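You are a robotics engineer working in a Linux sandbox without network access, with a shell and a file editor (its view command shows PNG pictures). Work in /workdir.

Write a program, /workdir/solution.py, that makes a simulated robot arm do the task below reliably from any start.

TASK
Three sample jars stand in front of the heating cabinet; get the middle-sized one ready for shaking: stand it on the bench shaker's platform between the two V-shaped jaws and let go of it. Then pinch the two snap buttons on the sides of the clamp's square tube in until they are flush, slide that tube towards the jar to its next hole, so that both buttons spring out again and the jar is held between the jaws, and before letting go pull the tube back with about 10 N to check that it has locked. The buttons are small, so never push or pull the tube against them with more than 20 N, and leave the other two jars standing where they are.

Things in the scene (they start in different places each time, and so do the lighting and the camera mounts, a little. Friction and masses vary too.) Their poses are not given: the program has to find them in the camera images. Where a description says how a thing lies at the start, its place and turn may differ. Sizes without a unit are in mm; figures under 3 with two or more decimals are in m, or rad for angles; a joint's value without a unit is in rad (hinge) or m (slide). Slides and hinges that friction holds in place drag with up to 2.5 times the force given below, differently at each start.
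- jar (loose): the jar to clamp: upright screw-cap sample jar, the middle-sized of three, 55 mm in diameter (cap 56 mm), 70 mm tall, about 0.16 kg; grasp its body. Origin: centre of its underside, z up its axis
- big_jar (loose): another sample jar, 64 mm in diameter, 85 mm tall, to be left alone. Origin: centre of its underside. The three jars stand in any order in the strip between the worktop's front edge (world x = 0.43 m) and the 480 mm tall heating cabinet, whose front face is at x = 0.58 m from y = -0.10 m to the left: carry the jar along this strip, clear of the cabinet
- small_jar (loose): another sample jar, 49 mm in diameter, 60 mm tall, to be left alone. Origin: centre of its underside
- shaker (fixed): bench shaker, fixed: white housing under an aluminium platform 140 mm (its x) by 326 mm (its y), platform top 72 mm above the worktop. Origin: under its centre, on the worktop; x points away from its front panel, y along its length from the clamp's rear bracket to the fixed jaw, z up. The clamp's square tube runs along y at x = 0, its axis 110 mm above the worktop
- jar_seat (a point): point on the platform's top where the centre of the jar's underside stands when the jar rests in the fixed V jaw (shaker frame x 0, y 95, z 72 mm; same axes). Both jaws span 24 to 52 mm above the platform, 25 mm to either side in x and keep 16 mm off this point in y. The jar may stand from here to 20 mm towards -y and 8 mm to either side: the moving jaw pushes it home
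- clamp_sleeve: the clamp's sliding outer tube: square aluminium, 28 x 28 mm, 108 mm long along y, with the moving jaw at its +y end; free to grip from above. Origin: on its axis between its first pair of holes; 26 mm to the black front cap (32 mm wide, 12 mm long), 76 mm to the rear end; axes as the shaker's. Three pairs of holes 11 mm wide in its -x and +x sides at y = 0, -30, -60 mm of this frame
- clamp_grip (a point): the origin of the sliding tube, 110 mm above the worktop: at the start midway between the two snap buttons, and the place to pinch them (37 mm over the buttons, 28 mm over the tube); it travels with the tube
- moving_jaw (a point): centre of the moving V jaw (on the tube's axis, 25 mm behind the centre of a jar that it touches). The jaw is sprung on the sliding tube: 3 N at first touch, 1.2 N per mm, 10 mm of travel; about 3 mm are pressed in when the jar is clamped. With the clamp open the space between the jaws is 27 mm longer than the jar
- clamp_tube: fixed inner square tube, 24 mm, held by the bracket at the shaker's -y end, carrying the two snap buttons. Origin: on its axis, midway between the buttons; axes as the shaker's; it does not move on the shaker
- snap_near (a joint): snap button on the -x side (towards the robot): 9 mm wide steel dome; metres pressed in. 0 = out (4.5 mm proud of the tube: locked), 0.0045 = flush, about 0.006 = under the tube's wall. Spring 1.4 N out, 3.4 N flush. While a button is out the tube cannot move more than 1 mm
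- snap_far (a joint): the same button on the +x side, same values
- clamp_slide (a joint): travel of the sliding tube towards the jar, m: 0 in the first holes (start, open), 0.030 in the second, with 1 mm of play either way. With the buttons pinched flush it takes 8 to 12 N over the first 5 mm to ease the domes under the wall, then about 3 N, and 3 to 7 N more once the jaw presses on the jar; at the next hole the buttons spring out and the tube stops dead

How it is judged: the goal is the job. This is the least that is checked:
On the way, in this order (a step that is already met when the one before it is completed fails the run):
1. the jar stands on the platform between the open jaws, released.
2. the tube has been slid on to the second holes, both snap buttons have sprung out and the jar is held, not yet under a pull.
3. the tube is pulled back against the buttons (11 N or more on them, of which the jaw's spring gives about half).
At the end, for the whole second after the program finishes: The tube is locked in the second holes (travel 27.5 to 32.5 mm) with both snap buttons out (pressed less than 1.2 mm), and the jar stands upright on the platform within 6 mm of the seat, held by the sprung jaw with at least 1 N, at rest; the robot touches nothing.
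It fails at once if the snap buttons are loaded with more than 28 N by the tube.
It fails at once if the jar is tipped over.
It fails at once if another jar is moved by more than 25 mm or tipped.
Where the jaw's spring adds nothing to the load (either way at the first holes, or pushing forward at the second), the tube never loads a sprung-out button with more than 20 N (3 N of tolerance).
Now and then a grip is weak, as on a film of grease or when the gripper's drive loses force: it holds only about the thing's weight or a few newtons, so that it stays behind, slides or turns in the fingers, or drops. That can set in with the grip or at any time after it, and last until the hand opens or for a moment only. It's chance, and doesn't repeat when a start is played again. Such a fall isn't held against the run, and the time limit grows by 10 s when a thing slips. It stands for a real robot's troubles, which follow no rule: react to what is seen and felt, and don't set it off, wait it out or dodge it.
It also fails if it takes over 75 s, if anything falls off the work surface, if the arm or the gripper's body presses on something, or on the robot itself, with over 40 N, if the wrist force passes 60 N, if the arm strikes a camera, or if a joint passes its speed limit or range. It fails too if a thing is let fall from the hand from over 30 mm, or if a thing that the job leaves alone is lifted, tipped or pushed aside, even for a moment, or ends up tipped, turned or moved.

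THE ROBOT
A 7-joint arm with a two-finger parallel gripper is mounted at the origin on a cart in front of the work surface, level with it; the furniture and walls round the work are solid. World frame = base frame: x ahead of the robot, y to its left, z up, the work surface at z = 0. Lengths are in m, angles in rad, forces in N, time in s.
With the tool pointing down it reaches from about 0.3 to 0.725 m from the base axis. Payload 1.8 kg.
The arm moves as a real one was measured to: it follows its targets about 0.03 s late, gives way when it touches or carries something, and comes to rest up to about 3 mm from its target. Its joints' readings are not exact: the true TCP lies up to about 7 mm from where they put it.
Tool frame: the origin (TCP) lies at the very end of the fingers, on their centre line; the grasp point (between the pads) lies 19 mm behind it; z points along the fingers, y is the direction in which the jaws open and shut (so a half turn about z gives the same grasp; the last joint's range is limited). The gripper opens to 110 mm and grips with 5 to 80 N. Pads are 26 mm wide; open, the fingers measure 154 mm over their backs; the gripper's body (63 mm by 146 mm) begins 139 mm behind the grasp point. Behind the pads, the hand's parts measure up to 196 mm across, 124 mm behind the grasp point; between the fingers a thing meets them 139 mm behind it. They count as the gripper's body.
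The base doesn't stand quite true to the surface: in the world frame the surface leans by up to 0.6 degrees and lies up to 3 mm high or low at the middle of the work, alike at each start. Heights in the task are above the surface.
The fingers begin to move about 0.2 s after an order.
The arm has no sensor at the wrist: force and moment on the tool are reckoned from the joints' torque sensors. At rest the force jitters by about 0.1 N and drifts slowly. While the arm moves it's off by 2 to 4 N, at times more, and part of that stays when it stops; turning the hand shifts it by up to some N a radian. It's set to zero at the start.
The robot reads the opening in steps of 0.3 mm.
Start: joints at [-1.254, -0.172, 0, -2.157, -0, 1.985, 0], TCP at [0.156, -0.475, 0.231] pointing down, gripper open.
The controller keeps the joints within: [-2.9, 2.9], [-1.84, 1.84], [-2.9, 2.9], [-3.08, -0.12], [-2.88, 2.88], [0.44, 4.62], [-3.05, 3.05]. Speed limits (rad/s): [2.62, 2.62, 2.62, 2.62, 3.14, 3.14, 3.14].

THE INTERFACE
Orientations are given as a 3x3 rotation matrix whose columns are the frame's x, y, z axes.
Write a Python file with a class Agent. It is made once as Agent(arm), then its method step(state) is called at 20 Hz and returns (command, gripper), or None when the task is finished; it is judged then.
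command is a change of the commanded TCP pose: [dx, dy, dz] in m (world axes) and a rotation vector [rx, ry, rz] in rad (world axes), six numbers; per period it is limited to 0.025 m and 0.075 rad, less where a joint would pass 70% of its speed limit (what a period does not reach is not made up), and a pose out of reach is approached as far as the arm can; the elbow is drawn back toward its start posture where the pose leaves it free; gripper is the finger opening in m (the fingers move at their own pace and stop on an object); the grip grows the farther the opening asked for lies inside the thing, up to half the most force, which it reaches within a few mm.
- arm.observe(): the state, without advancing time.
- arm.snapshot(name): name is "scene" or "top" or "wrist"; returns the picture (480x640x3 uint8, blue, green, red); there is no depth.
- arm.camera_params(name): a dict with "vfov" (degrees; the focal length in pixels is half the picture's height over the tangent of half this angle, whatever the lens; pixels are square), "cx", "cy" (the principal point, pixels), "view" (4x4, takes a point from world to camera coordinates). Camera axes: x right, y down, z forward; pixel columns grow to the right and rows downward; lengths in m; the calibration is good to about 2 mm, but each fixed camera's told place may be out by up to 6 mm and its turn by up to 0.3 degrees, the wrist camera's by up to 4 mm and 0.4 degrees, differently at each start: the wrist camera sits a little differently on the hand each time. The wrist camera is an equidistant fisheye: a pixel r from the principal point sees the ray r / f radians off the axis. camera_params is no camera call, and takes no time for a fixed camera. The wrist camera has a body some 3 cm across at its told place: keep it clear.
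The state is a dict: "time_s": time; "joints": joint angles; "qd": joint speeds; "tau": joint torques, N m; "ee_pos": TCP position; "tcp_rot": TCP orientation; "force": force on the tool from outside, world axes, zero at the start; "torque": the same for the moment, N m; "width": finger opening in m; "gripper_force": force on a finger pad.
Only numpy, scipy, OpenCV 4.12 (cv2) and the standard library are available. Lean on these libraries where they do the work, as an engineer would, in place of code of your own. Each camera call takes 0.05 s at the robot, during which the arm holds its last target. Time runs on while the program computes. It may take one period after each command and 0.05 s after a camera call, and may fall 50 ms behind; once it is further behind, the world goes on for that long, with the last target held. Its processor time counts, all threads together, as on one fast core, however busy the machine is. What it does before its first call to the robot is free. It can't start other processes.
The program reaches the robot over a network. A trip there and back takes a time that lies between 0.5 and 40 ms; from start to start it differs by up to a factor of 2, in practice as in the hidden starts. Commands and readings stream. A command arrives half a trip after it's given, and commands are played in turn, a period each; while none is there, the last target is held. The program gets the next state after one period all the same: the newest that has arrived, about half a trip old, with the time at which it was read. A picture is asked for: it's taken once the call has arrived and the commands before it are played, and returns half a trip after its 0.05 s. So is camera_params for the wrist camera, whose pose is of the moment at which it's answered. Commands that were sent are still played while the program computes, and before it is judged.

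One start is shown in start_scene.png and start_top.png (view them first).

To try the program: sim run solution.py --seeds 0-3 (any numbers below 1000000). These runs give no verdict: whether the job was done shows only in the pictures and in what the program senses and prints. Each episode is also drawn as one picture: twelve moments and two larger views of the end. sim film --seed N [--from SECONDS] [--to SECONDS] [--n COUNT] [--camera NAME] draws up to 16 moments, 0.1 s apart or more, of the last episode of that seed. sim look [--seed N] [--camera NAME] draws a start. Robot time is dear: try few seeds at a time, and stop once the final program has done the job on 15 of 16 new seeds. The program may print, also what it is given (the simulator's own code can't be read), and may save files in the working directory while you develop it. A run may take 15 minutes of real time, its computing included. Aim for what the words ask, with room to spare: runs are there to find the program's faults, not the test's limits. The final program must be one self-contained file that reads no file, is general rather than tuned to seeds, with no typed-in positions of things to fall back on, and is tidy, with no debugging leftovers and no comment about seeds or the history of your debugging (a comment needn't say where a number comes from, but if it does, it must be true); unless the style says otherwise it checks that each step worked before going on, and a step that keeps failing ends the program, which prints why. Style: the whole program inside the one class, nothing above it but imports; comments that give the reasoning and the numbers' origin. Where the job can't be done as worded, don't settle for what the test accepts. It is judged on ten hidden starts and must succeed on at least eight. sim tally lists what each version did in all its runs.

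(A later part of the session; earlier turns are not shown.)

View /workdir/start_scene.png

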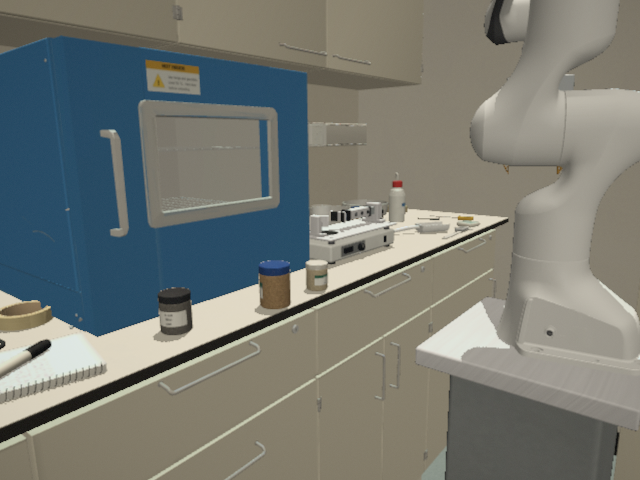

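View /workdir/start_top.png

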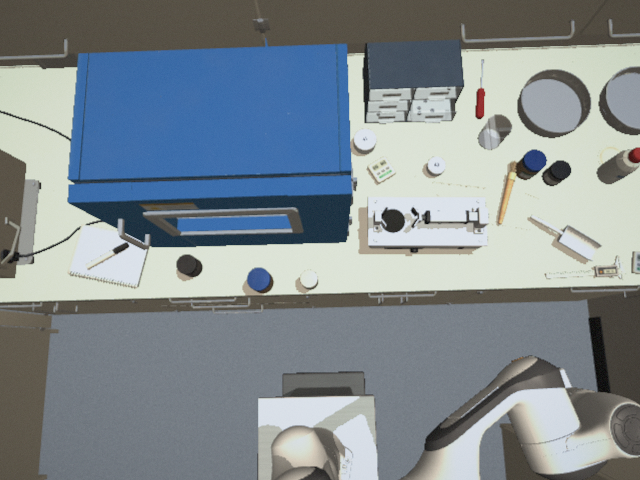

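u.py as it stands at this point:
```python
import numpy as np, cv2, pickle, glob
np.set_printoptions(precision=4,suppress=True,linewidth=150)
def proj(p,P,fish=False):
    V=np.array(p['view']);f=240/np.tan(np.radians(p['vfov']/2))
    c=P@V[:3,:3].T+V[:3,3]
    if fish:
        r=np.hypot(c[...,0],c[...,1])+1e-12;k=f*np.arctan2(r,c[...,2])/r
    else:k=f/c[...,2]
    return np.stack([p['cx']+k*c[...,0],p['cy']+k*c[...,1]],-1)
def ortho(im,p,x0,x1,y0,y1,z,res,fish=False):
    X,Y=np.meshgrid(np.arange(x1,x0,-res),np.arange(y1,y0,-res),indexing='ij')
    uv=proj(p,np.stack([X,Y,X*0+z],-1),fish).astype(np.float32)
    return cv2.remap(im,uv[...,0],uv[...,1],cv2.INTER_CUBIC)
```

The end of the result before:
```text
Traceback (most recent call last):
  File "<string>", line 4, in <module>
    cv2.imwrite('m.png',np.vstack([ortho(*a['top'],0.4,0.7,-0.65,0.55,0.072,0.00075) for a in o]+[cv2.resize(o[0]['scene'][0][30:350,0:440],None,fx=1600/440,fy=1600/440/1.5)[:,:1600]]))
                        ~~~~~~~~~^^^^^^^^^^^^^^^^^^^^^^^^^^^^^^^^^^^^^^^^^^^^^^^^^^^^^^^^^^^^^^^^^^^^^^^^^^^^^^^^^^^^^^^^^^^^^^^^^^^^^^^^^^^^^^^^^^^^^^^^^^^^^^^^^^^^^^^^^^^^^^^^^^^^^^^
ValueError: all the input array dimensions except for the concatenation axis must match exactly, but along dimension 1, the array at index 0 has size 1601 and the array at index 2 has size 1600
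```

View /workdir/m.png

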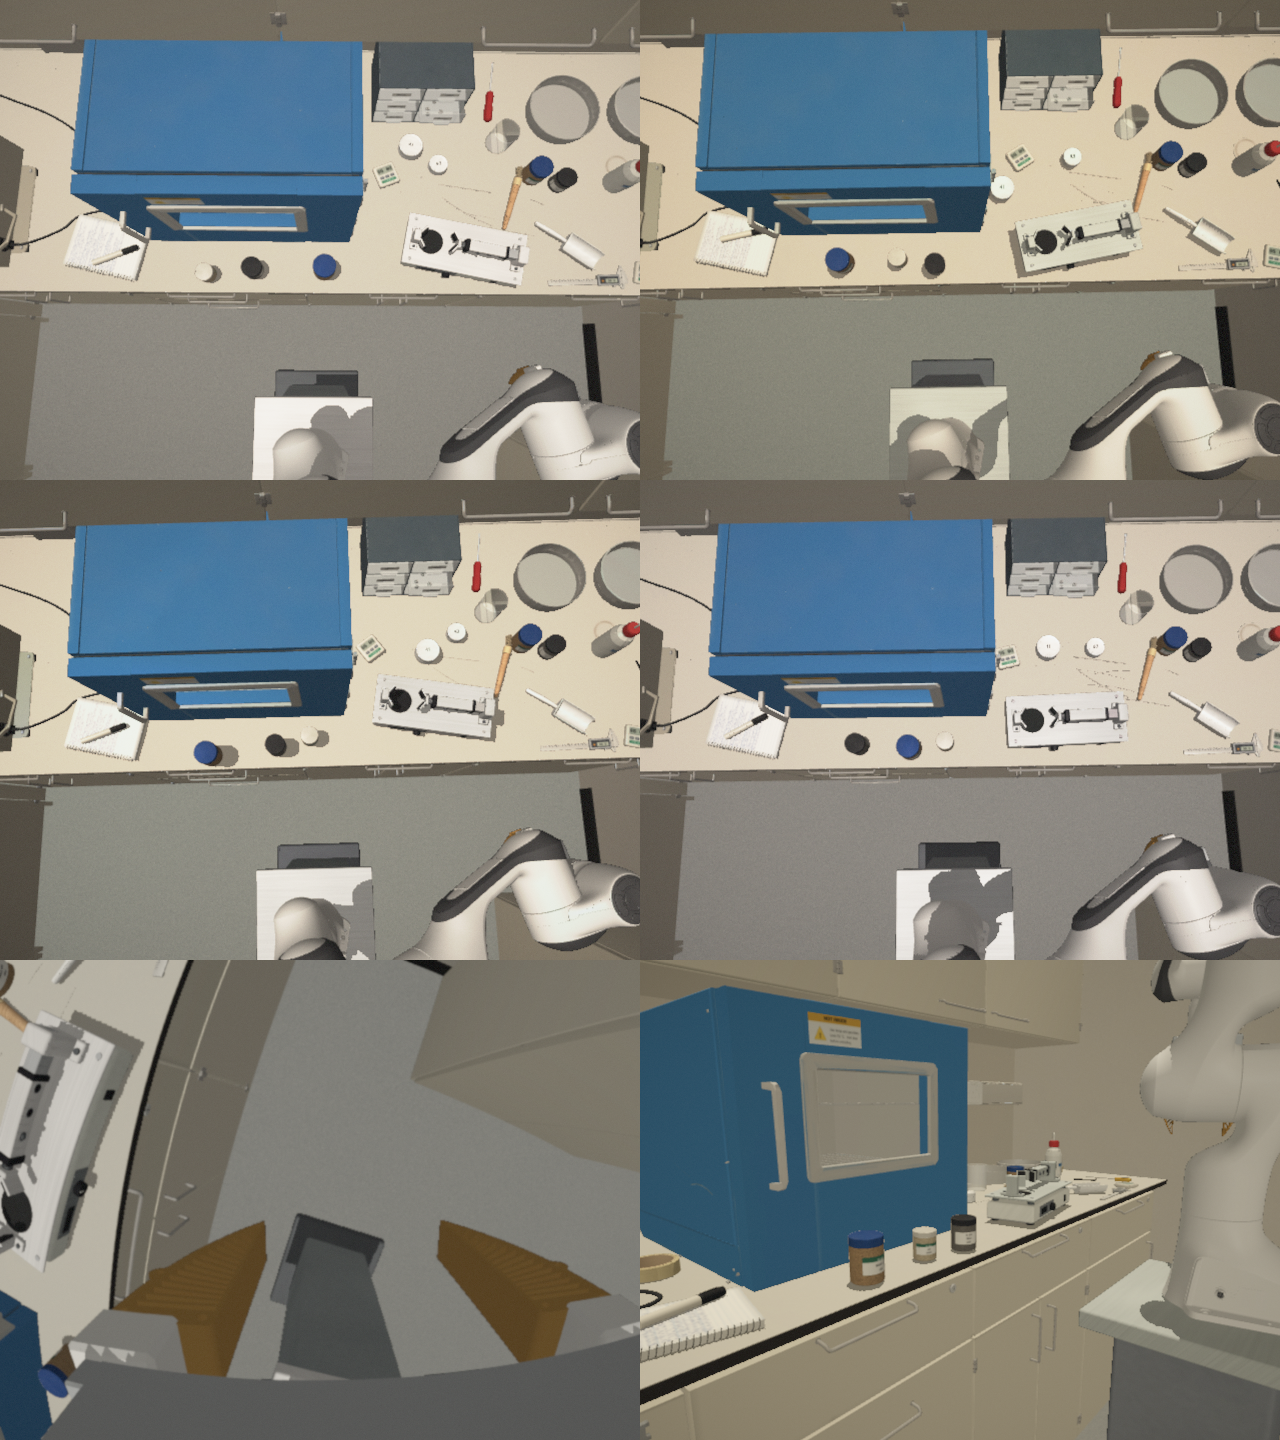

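```bash
cd /workdir; python3 -c "
from u import *
o=[pickle.load(open(f,'rb')) for f in sorted(glob.glob('d/p0*'))]
cv2.imwrite('m.png',np.vstack([ortho(*a['top'],0.4,0.7,-0.65,0.55,0.072,0.00075)[:,:1600] for a in o]+[cv2.resize(o[0]['scene'][0][150:350,80:440],(1600,888))]))
"
```

View /workdir/m.png

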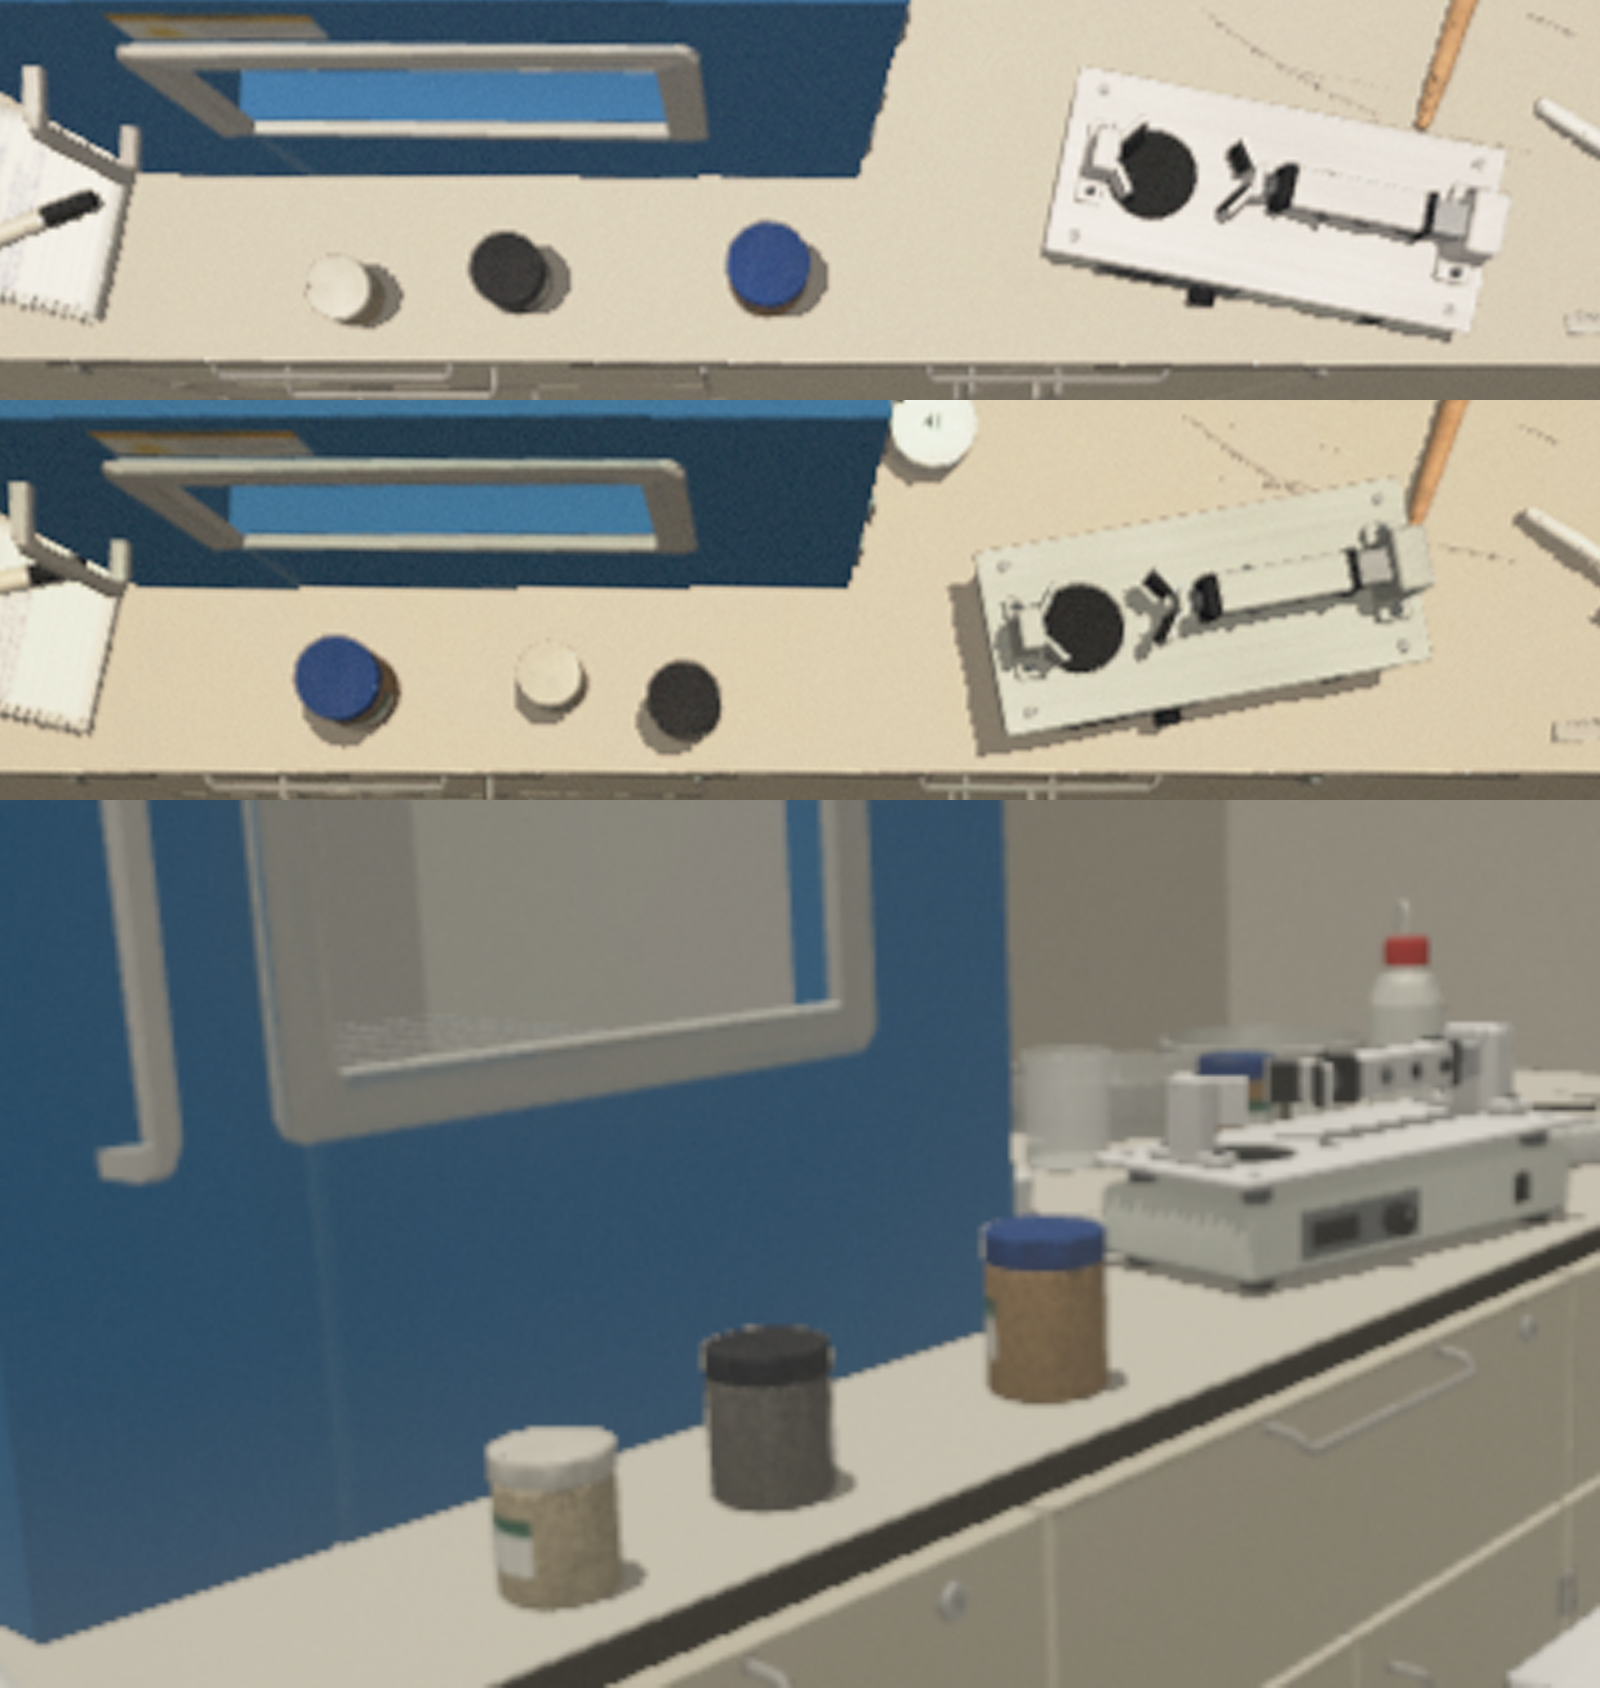

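```bash
cd /workdir; for s in $(seq 4 27); do f=$(sim look --seed $s --camera top | cut -d' ' -f2); cp $f d/top_$s.png; done; python3 -c "
from u import *
im=[cv2.resize(cv2.imread(f'd/top_{s}.png')[170:310,140:560],None,fx=1.3,fy=1.3) for s in range(4,28)]
cv2.imwrite('m.png',np.vstack([np.hstack(im[i:i+3]) for i in range(0,24,3)]))
"
```

View /workdir/m.png

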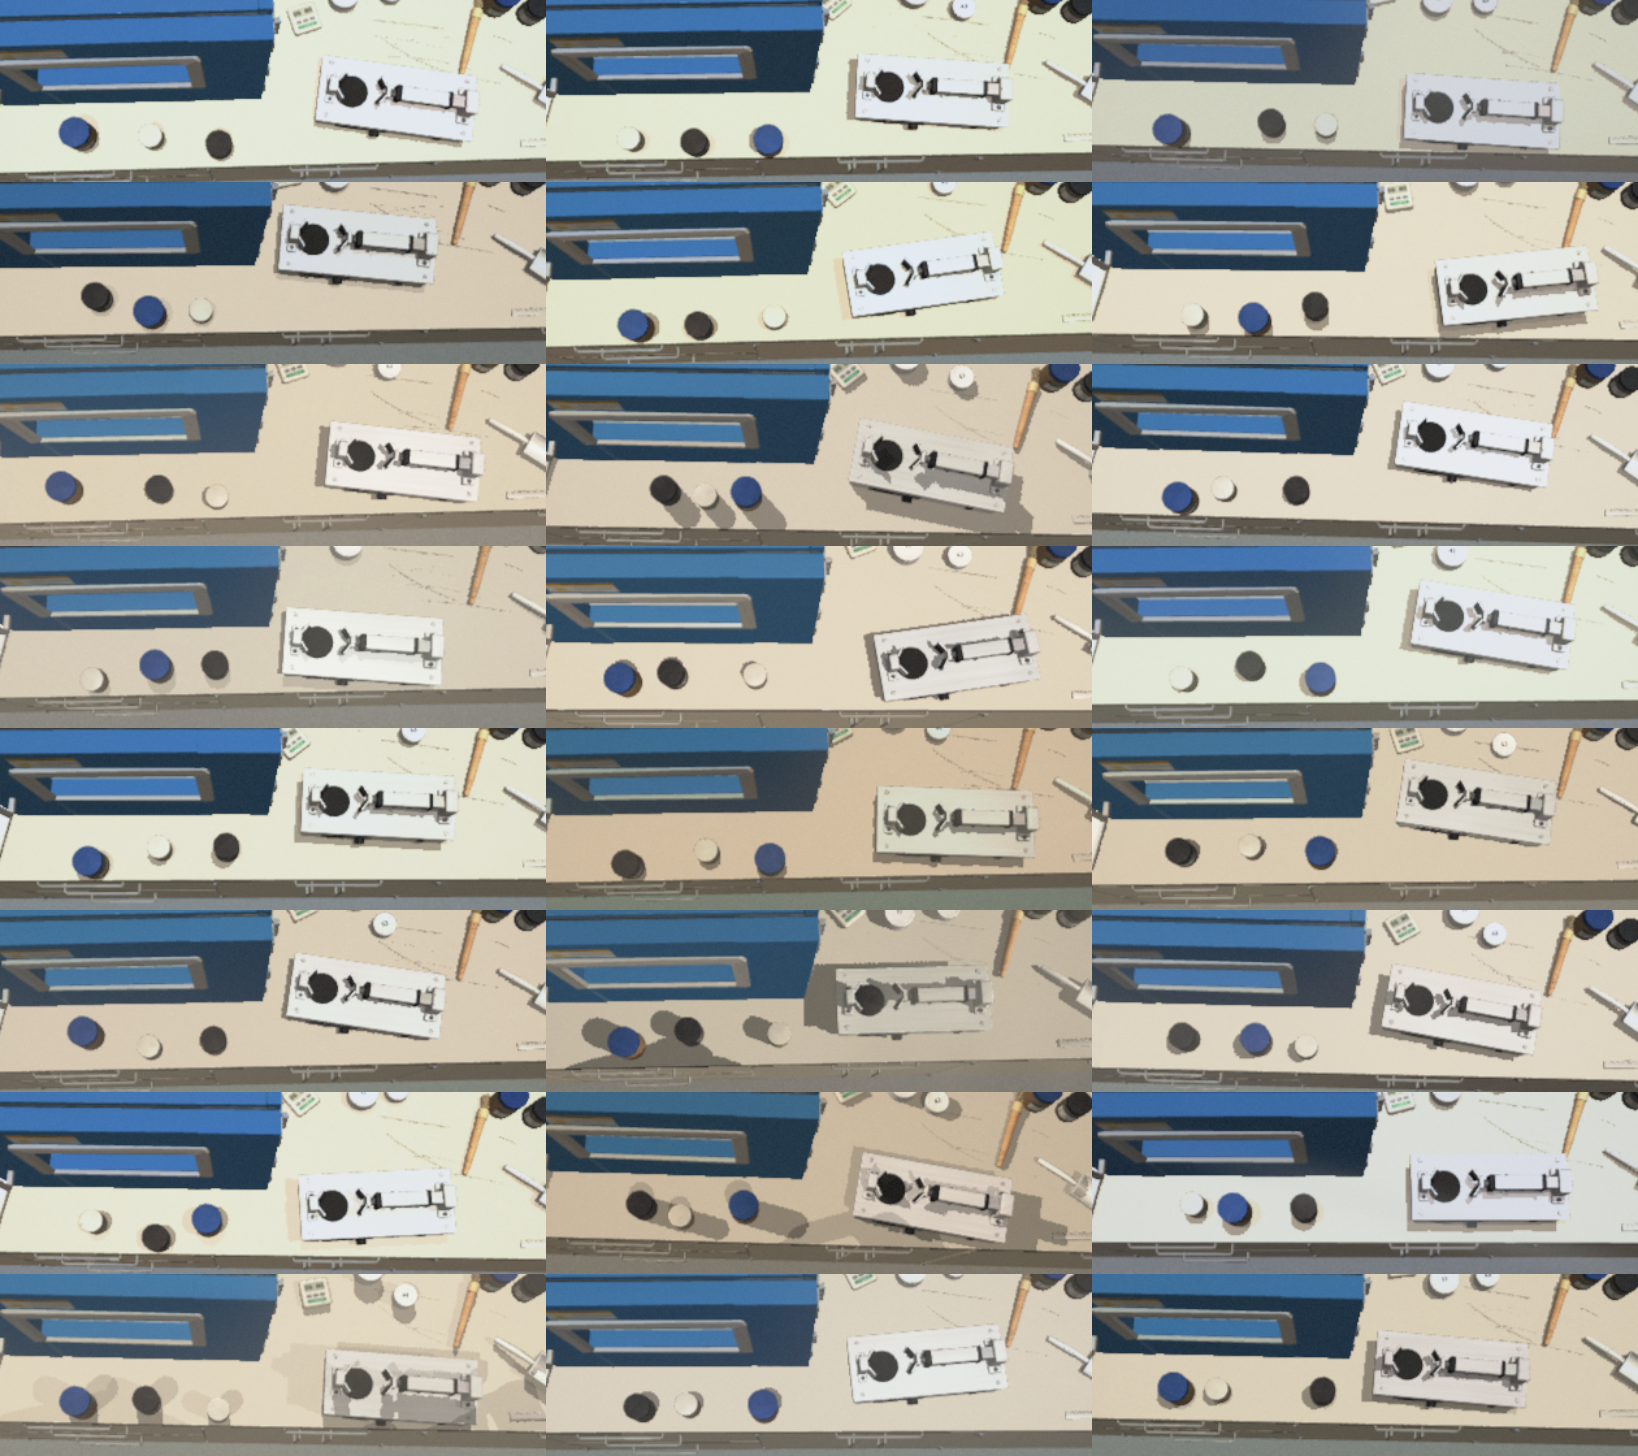

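```bash
cd /workdir; cat > p1.py <<'E'
import numpy as np, cv2, pickle, time
from scipy.spatial.transform import Rotation as Ro
class Agent:
    def __init__(s, arm):
        s.arm=arm; s.g=s.run(); s.w=0.11; s.log=[]; s.pics={}
    def step(s, st):
        s.st=st; s.log.append((st,getattr(s,'p',st['ee_pos']).copy()))
        r=next(s.g,None)
        if r is None:
            pickle.dump((s.log,s.pics),open('d/p1.pkl','wb')); return None
        return r,s.w
    def hand(s,yaw,tilt):
        return (Ro.from_euler('ZYX',[yaw,-tilt,180],degrees=True)).as_matrix()
    def go(s,p,R,v=0.3):
        p=np.array(p,float);p0,R0=s.p.copy(),s.R.copy();rv=Ro.from_matrix(R@R0.T).as_rotvec()
        n=int(np.ceil(max(np.linalg.norm(p-p0)/v,np.linalg.norm(rv)/1.3,0.3)*1.57/0.05))
        u=(1-np.cos(np.linspace(0,np.pi,n+1)))/2
        for d in np.diff(u): yield np.r_[(p-p0)*d,rv*d]
        s.p,s.R=p,R
        for i in range(6): yield np.zeros(6)
        print(s.st['time_s'],s.st['ee_pos']-p,Ro.from_matrix(s.st['tcp_rot']@R.T).as_rotvec(),s.st['joints'],s.st['force'])
    def snap(s,n,cams=('wrist',)):
        for c in cams: s.pics[n+c]=(s.arm.snapshot(c),s.arm.camera_params(c),s.arm.observe())
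    def run(s):
        np.set_printoptions(precision=4,suppress=True,linewidth=170)
        s.p,s.R=s.st['ee_pos'].copy(),s.st['tcp_rot'].copy()
        s.snap('0',('wrist','top'))
        yield from s.go([0.55,-0.37,0.22],s.hand(79,0)); s.snap('a',('wrist','scene'))
        yield from s.go([0.55,-0.41,0.16],s.hand(79,0)); s.snap('b')
        yield from s.go([0.56,-0.32,0.17],s.hand(79,20)); s.snap('c',('wrist','scene'))
        yield from s.go([0.48,-0.17,0.17],s.hand(0,20))
        s.w=0.075
        yield from s.go([0.49,0.169,0.12],s.hand(0,20)); s.snap('d',('wrist','scene','top'))
        yield from s.go([0.48,0.169,0.12],s.hand(30,20)); s.snap('e',('wrist','scene','top'))
E
sim run p1.py --seeds 0; python3 -c "
from u import *
log,p=pickle.load(open('d/p1.pkl','rb'))
k=['awrist','bwrist','cwrist','dwrist','ascene','cscene','dscene','escene','etop']
im=[p[i][0] for i in k]
cv2.imwrite('m.png',np.vstack([np.hstack(im[i:i+3]) for i in range(0,9,3)]))
"
```

View /workdir/m.png

```text
seed 0: ran (12.53 s)
  peaks (forces smoothed over 0.04 s; joint_speed as a share of its limit): {'wrist_N': 3.5, 'joint_speed': 0.66}
  printed:
    3.6583 [ 0.0008 -0.0016 -0.0003] [-0.0024 -0.0023 -0.0021] [-0.7454  0.3483  0.1823 -1.5278 -0.0657  1.8734 -1.9311] [ -8.1174 -12.086   -0.7768]
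    4.625 [ 0.0011 -0.0006  0.0021] [-0.0021 -0.0017 -0.001 ] [-0.7316  0.4537  0.1132 -1.5131 -0.0544  1.9664 -1.9867] [ -6.6299 -13.1091  -0.7192]
    5.525 [ 0.0017 -0.001   0.0002] [-0.0001 -0.0037 -0.0002] [-0.8074  0.4847  0.1678 -1.4634  0.241   1.7804 -2.1014] [ -7.0137 -13.1212  -3.1645]
    7.6917 [-0.0005 -0.001   0.001 ] [ 0.0002 -0.0009  0.0003] [-0.6275 -0.356   0.2354 -2.6134  0.3945  2.5583 -0.6924] [-5.702  -3.0018 -3.2457]
    9.7917 [-0.0001 -0.0019  0.0008] [-0.0016  0.0001 -0.0005] [-0.2678 -0.2816  0.68   -2.6553  0.0896  2.7536  0.3438] [-8.0741 -4.8811 -2.6642]
    10.9833 [-0.0004 -0.0008  0.0008] [ 0.0006 -0.0015  0.0002] [ 0.1395 -0.2644  0.1976 -2.695   0.3148  2.765  -0.4584] [-7.8088 -6.8348 -3.0563]
seed 0 drawn, picture: /workdir/pics/film_3_0.png
1 run
```

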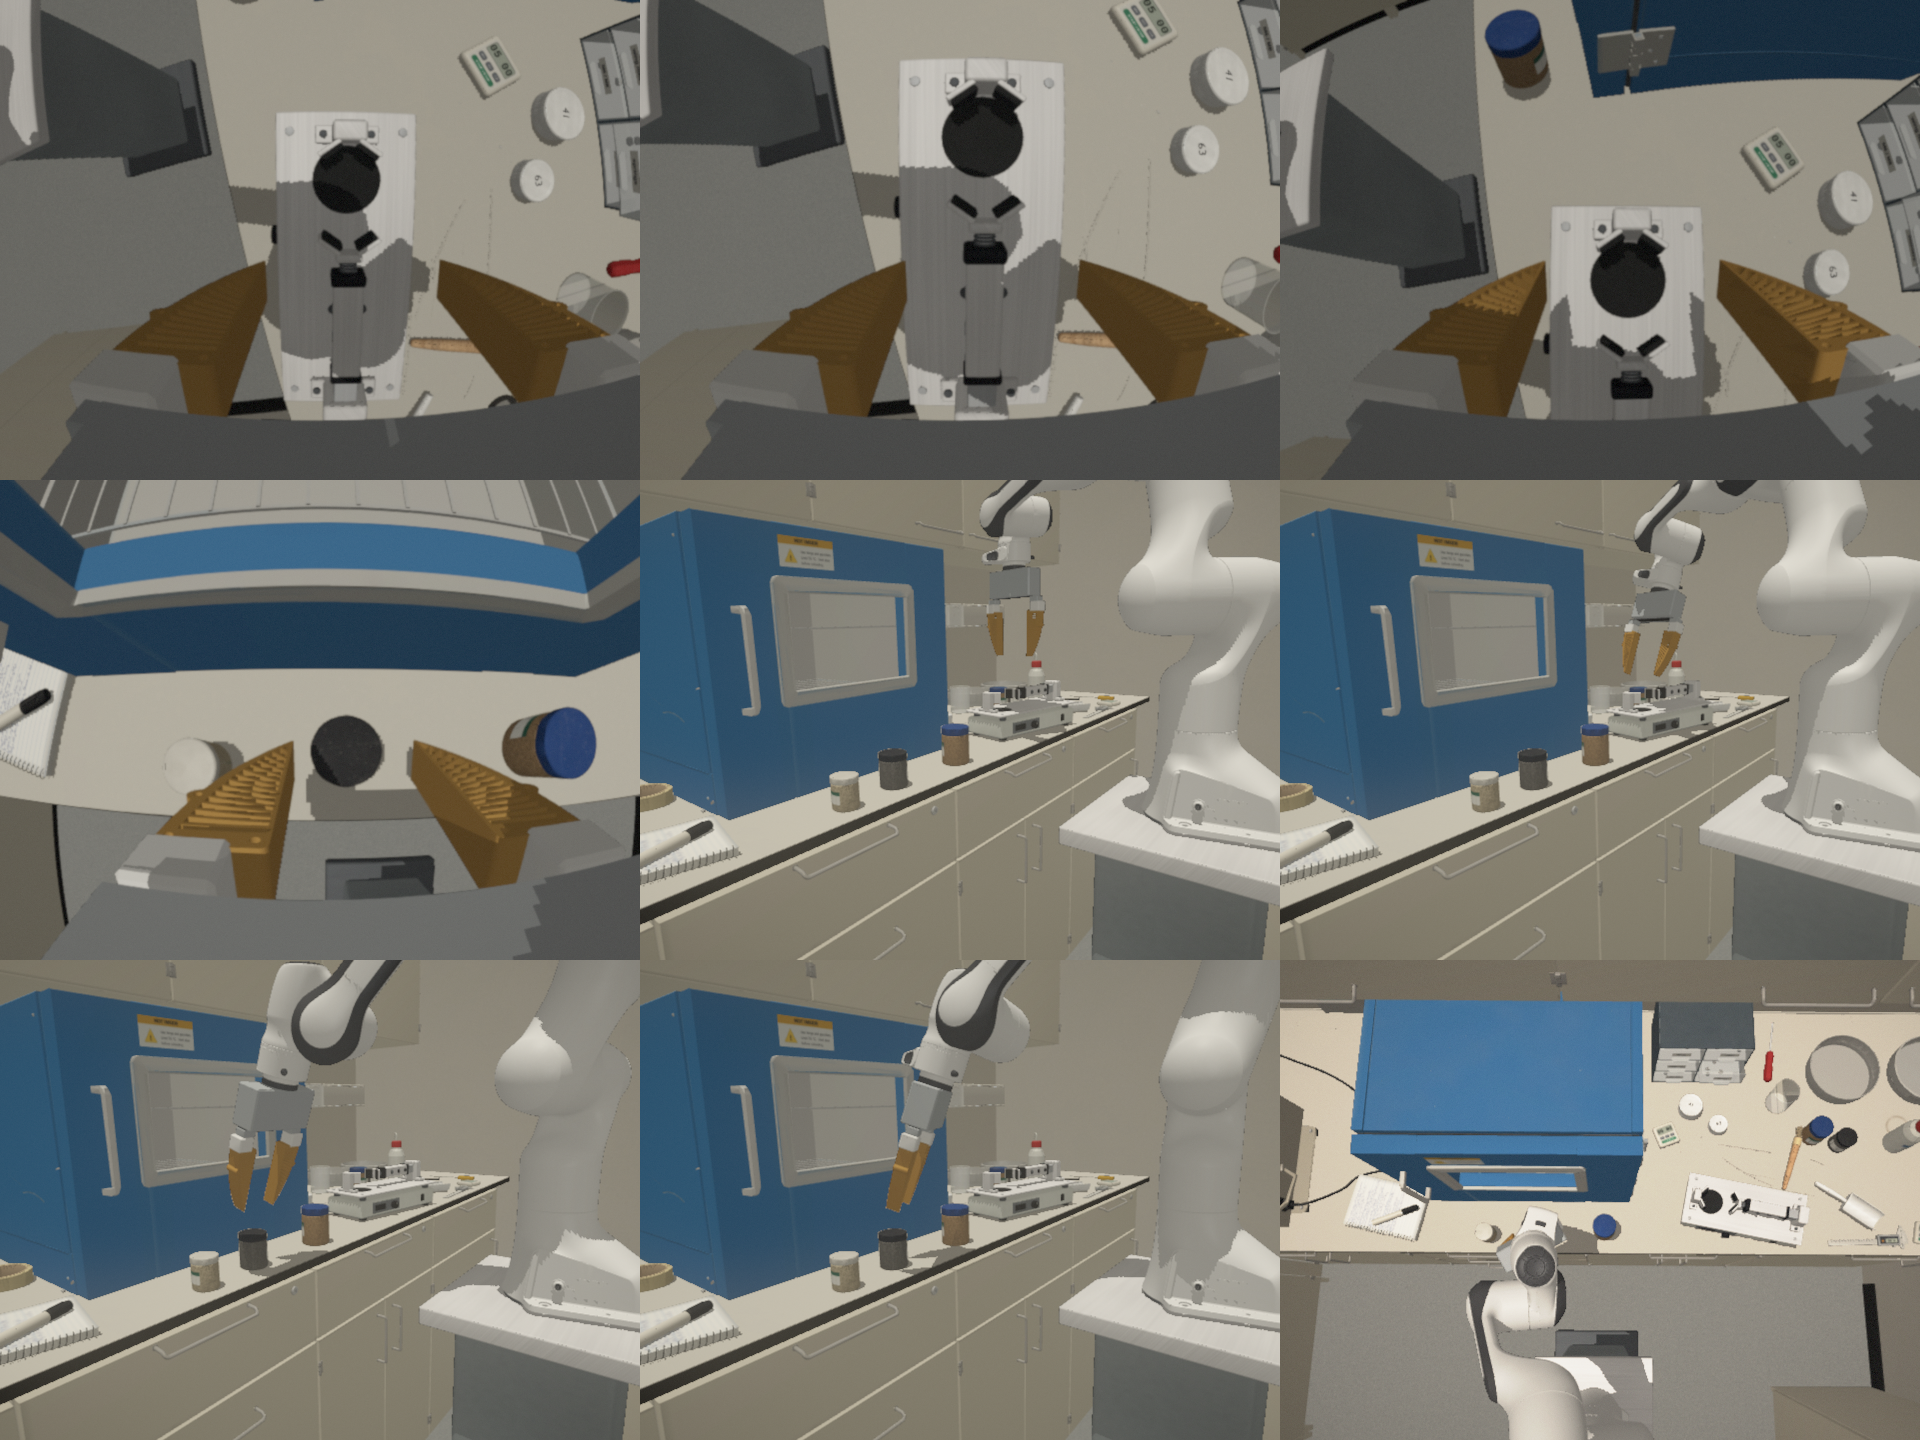

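```bash
cd /workdir; python3 -c "
from u import *
log,p=pickle.load(open('d/p1.pkl','rb'))
a=cv2.resize(p['bwrist'][0][40:430,230:460],None,fx=3.5,fy=3.5,interpolation=cv2.INTER_CUBIC)
b=cv2.resize(p['awrist'][0][40:430,230:460],None,fx=3.5,fy=3.5,interpolation=cv2.INTER_CUBIC)
m=np.hstack([a,b]);m=(255*(m/255.)**0.6).astype(np.uint8)
cv2.imwrite('m.png',m)
"
for s in $(seq 0 27); do f=$(sim look --seed $s --camera wrist | cut -d' ' -f2); cp $f d/wr_$s.png; done
python3 -c "
from u import *
im=[cv2.resize(cv2.imread(f'd/wr_{s}.png')[235:335,225:485],None,fx=1.7,fy=1.7) for s in range(0,28)]
cv2.imwrite('m2.png',np.vstack([np.hstack(im[i:i+4]) for i in range(0,28,4)]))
"
```

View /workdir/m.png

View /workdir/m2.png

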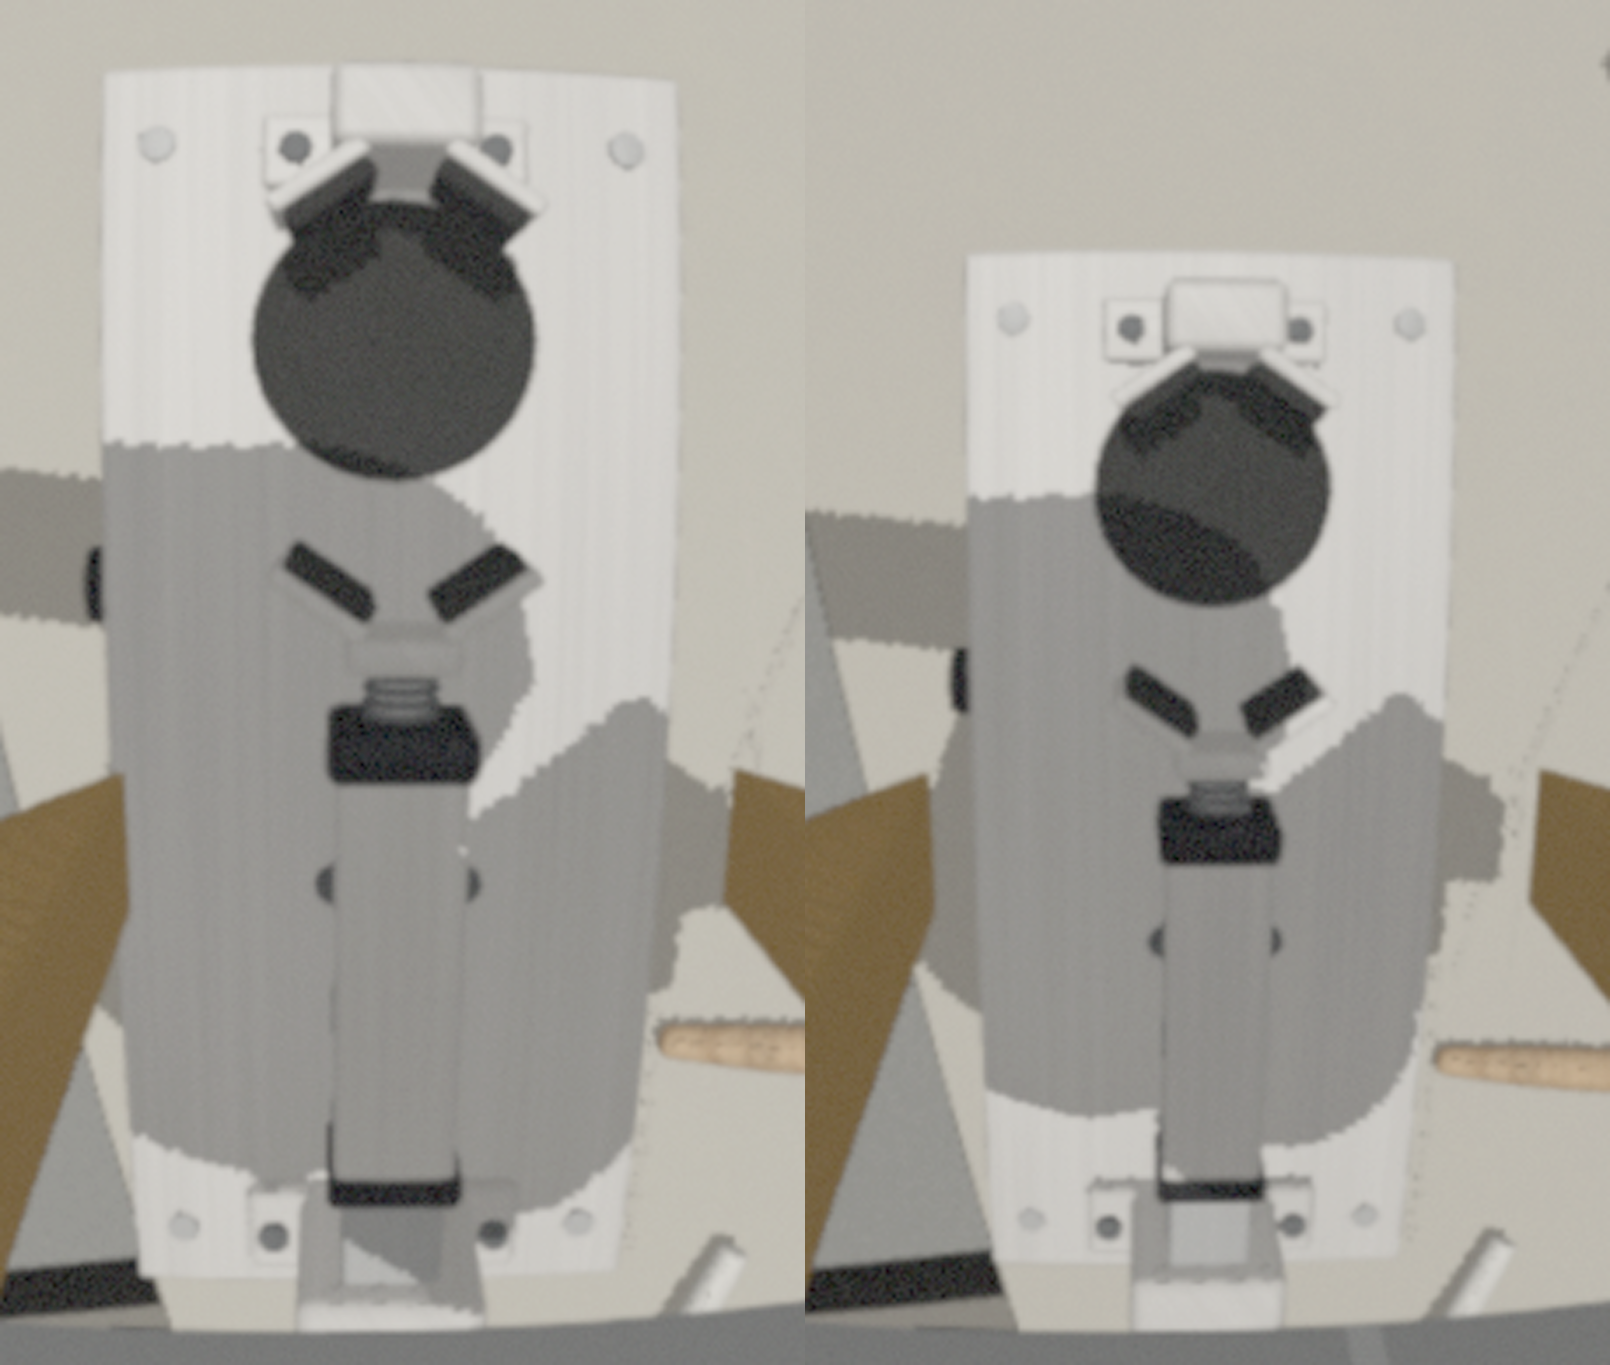

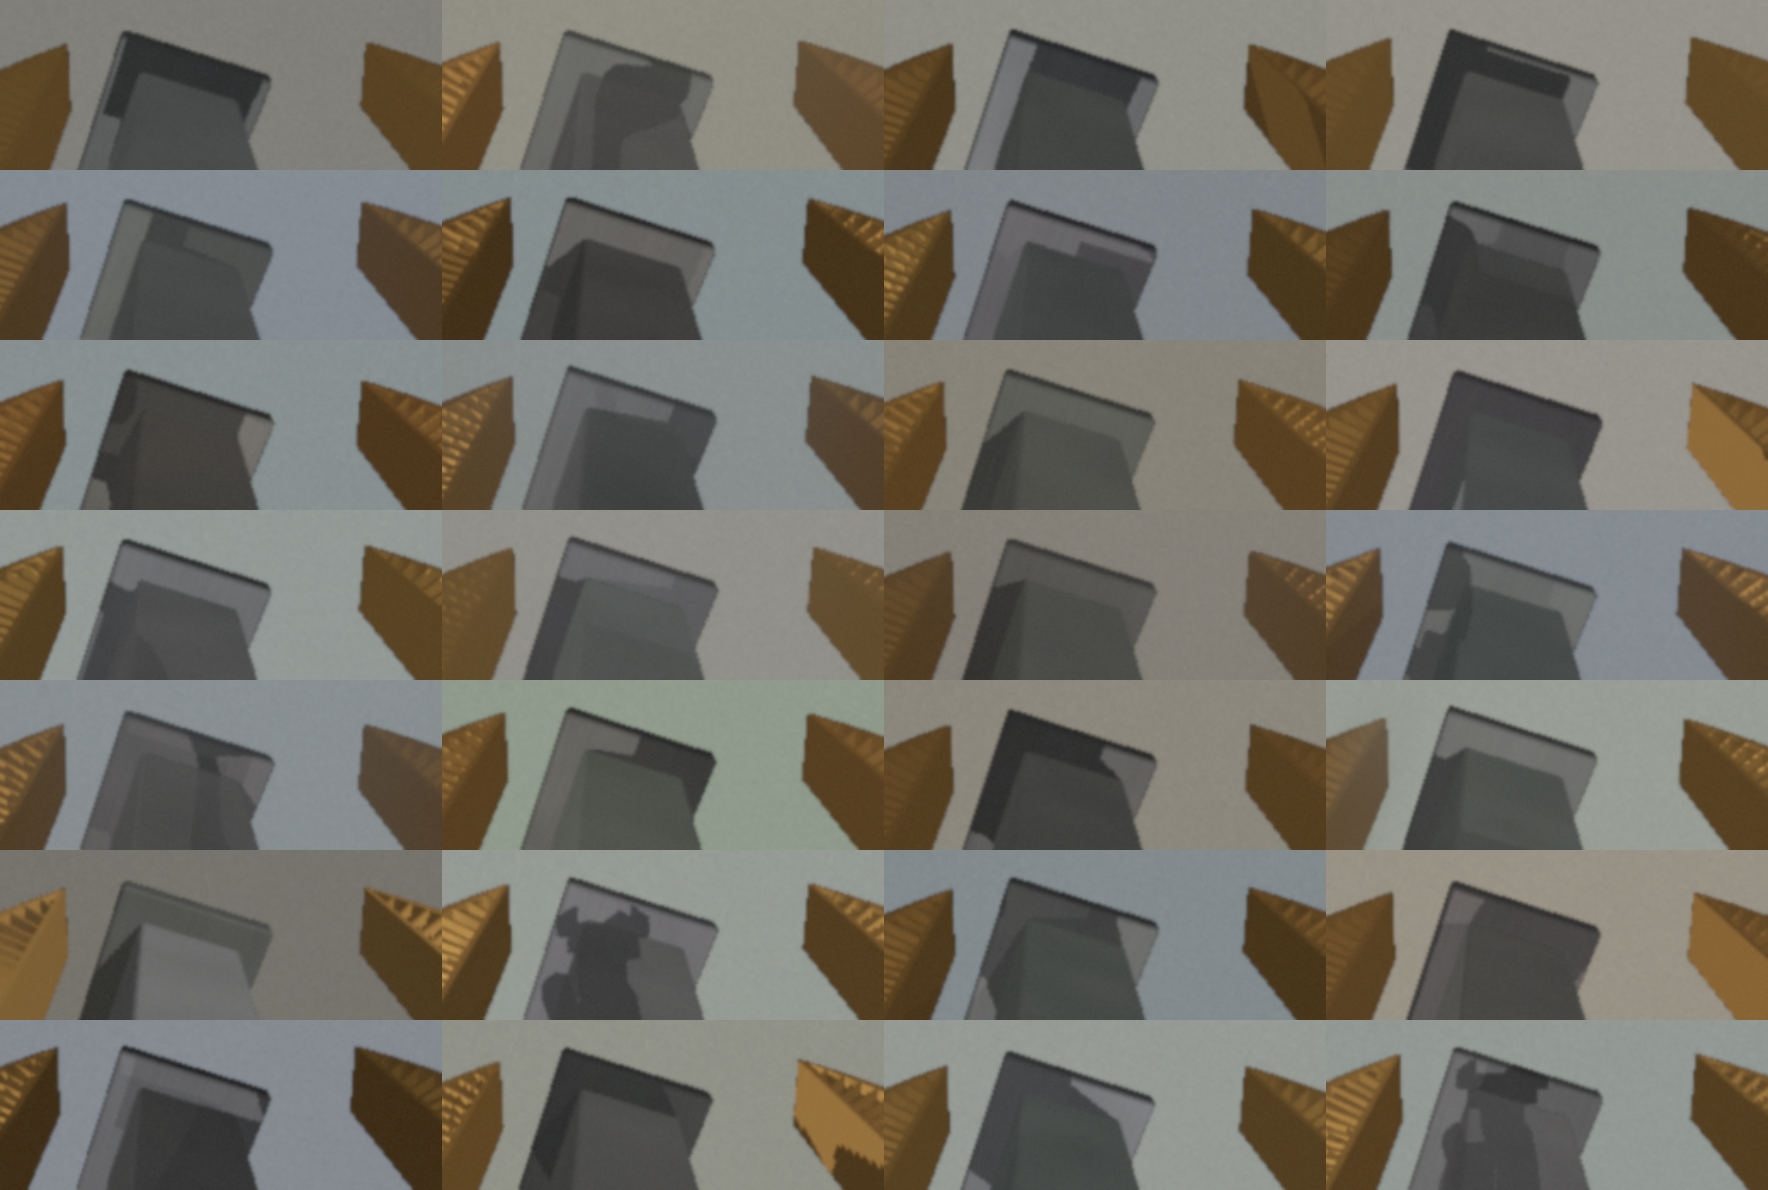

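```bash
cd /workdir; cat >> u.py <<'E'
def ray(p,uv,fish=True):
    V=np.array(p['view']);f=240/np.tan(np.radians(p['vfov']/2))
    d=(np.array(uv,float)-[p['cx'],p['cy']])/f
    if fish:
        r=np.linalg.norm(d,axis=-1,keepdims=True);c=np.concatenate([d/r*np.sin(r),np.cos(r)],-1)
    else:c=np.concatenate([d,np.ones(d.shape[:-1]+(1,))],-1)
    return -V[:3,:3].T@V[:3,3], c@V[:3,:3]
def back(p,uv,z,fish=True):
    o,d=ray(p,uv,fish);return o+d*((z-o[2])/d[...,2:3])
def pose(st):
    T=np.eye(4);T[:3,:3]=st['tcp_rot'];T[:3,3]=st['ee_pos'];return T
E
cat > a1.py <<'E'
from u import *
log,p=pickle.load(open('d/p1.pkl','rb'))
for k in p:
    if 'wrist' in k: print(k,np.linalg.inv(p[k][1]['view']@pose(p[k][2]))[:3].ravel()*1000, p[k][2]['width'])
im,cp,st=p['0wrist'];cp=dict(cp,view=cp['view']@pose(st))
out=[]
for s in range(28):
    im=cv2.imread(f'd/wr_{s}.png').astype(float)
    red=(im[...,2]-im[...,0])/(im[...,2]+im[...,0]+1)
    m=(red>0.22).astype(np.uint8); m[:240]=0;m[340:]=0
    row=[]
    for sl,sg in ((slice(215,300),1),(slice(400,490),-1)):
        v,u=np.nonzero(m[:,sl]);u=u+sl.start
        i=np.argmax(sg*u-v*1.0);j=np.argmax(sg*u*1.0+v*0.3)
        row+=[back(cp,[u[i],v[i]],0)[:2],back(cp,[u[j],v[j]],0)[:2]]
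        uu=u[i]-sg*25; row+=[back(cp,[uu,v[u==uu].min()],0)[:2]]
    out.append(np.concatenate(row)*1000)
out=np.array(out);print(out.round(1));print(out.mean(0),out.std(0))
# shaker landmarks triangulated from two views
def tri(pts):
    A=0;b=0
    for k,uv in pts:
        o,d=ray(p[k][1],uv);M=np.eye(3)-np.outer(d,d);A=A+M;b=b+M@o
    return np.linalg.solve(A,b)
f=lambda x,y,o=0:((x-o+.5)/3.5-.5+230,(y+.5)/3.5-.5+40)
for k,o,c in (('bwrist',0,[(104,72),(677,80),(140,1277),(613,1268)]),('awrist',805,[(967,255),(1453,262),(994,1259),(1397,1255)])):
    P=back(p[k][1],[f(*q,o) for q in c],0.072);print(P,np.linalg.norm(P[[0,2,0,1]]-P[[1,3,2,3]],axis=1),P.mean(0),np.degrees(np.arctan2(*(P[0]+P[1]-P[2]-P[3])[:2])))
E
python3 a1.py
```

```text
0wrist [   0.2978 -975.5542 -219.7587   71.8582  999.9996    0.1131    0.8532  -20.6907   -0.8075 -219.7589  975.5539 -221.1947] 0.11063300000000001
awrist [   0.2791 -975.5532 -219.7632   71.8588  999.9996    0.0961    0.8432  -20.6939   -0.8015 -219.7634  975.5529 -221.1968] 0.109935
bwrist [   0.2738 -975.5434 -219.8065   71.9358  999.9996    0.0717    0.9272  -20.673    -0.8888 -219.8067  975.543  -221.2973] 0.109935
cwrist [   0.3279 -975.5569 -219.7466   71.8791  999.9996    0.1467    0.8408  -20.6847   -0.788  -219.7468  975.5566 -221.1858] 0.109935
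dwrist [   0.2989 -975.5519 -219.769    71.8567  999.9996    0.115     0.8496  -20.6914   -0.8036 -219.7691  975.5516 -221.1908] 0.075035
ewrist [   0.288  -975.559  -219.7376   71.8736  999.9996    0.1083    0.8301  -20.7348   -0.786  -219.7377  975.5587 -221.2003] 0.075035
[[  8.3 -56.4 -17.9 -56.3   2.3 -72.8   8.6  56.7 -15.4  56.2   3.6  74.9]
 [  9.6 -60.2 -15.8 -59.5   3.6 -76.7   9.3  53.3 -16.   53.5   4.4  71.2]
 [  8.3 -55.8 -17.2 -56.3   2.3 -72.2   8.   56.1 -16.1  56.3   2.9  74.3]
 [ 10.9 -57.6 -15.1 -57.5   4.9 -74.   10.6  55.9 -14.7  56.2   5.7  74. ]
 [ 12.2 -56.9 -12.3 -56.7   6.2 -73.2  12.6  55.  -11.8  55.2   7.7  73. ]
 [ 14.8 -55.5 -10.9 -56.    8.9 -71.8  13.9  56.3 -10.5  56.4   9.1  74.3]
 [  9.6 -56.4 -15.8 -56.2   3.6 -72.7   9.9  57.3 -16.2  58.4   5.   75.5]
 [  9.6 -58.3 -15.8 -58.2   4.2 -74.7  10.6  55.2 -14.7  55.5   5.7  73.3]
 [ 10.3 -58.2 -15.1 -58.1   4.2 -74.7   9.3  54.6 -16.1  55.6   4.3  72.7]
 [ 10.9 -55.7 -14.4 -55.5   4.9 -72.   10.6  58.6 -13.3  58.1   4.9  77. ]
 [  9.6 -58.9 -17.2 -59.5   4.2 -75.3  10.   51.8 -14.5  51.9   5.1  69.7]
 [  8.3 -55.2 -18.5 -55.7   2.3 -71.5   8.6  56.7 -17.6  57.2   2.9  75. ]
 [ 11.6 -58.2 -14.4 -58.1   5.6 -74.6  11.3  55.8 -14.   56.1   6.4  73.9]
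 [ 10.9 -55.1 -15.1 -54.9   4.9 -71.4  10.6  58.6 -14.8  59.    5.6  76.9]
 [  9.6 -57.  -15.8 -56.2   2.9 -73.4   9.3  56.7 -16.1  57.    4.3  74.9]
 [ 10.3 -61.4 -18.7 -62.9   4.9 -77.9  10.   53.2 -15.3  53.4   5.   71.2]
 [  7.7 -58.4 -17.9 -58.3   1.6 -74.8   6.6  59.7 -20.5  59.6   0.8  78.2]
 [ 12.9 -57.5 -13.7 -58.    7.6 -73.8  12.   55.8 -14.   56.8   7.7  73.8]
 [  8.3 -57.1 -16.5 -56.2   2.3 -73.5   8.   56.8 -17.6  57.2   2.2  75.1]
 [  9.  -61.5 -20.1 -61.7   3.5 -78.   10.   53.2 -15.3  54.1   5.   71.2]
 [ 10.9 -57.  -15.8 -56.8   4.9 -73.3  11.3  55.8 -14.   56.1   6.4  73.9]
 [ 12.2 -56.9 -13.7 -56.7   6.2 -73.2  11.9  56.5 -12.6  56.6   7.   74.6]
 [ 10.3 -56.3 -15.1 -56.2   4.3 -72.7  10.6  55.9 -14.   56.1   5.7  74. ]
 [  9.  -56.4 -17.2 -56.9   3.6 -72.7   8.6  56.7 -16.8  57.1   3.6  74.9]
 [ 14.8 -60.   -9.6 -59.8   8.8 -76.3  14.6  52.2  -9.7  52.2   9.8  70. ]
 [  9.6 -60.2 -15.1 -59.4   3.6 -76.7  10.   52.5 -16.   53.5   5.1  70.4]
 [  7.7 -58.4 -17.9 -58.3   1.6 -74.8   7.3  54.8 -18.2  55.1   1.6  73. ]
 [ 12.2 -53.7 -13.7 -54.1   6.3 -70.   11.9  57.8 -12.6  58.1   7.   76. ]]
[ 10.3432 -57.497  -15.5744 -57.4929   4.4406 -73.8817  10.2234  55.7034 -14.9345  56.0144   5.1622  73.8089] [1.8537 1.878  2.2752 1.9456 1.9089 1.9392 1.8246 1.9436 2.2555 1.8796 2.0558 2.078 ]
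[[ 0.5096 -0.2436  0.072 ]
 [ 0.6454 -0.2697  0.072 ]
 [ 0.4452 -0.565   0.072 ]
 [ 0.5828 -0.5908  0.072 ]] [0.1383 0.1401 0.3278 0.3272] [ 0.5458 -0.4173  0.072 ] 11.183496332497135
[[ 0.5109 -0.2437  0.072 ]
 [ 0.6466 -0.2702  0.072 ]
 [ 0.4471 -0.5643  0.072 ]
 [ 0.5852 -0.5928  0.072 ]] [0.1383 0.1411 0.3269 0.3284] [ 0.5475 -0.4177  0.072 ] 11.013983604052306
```

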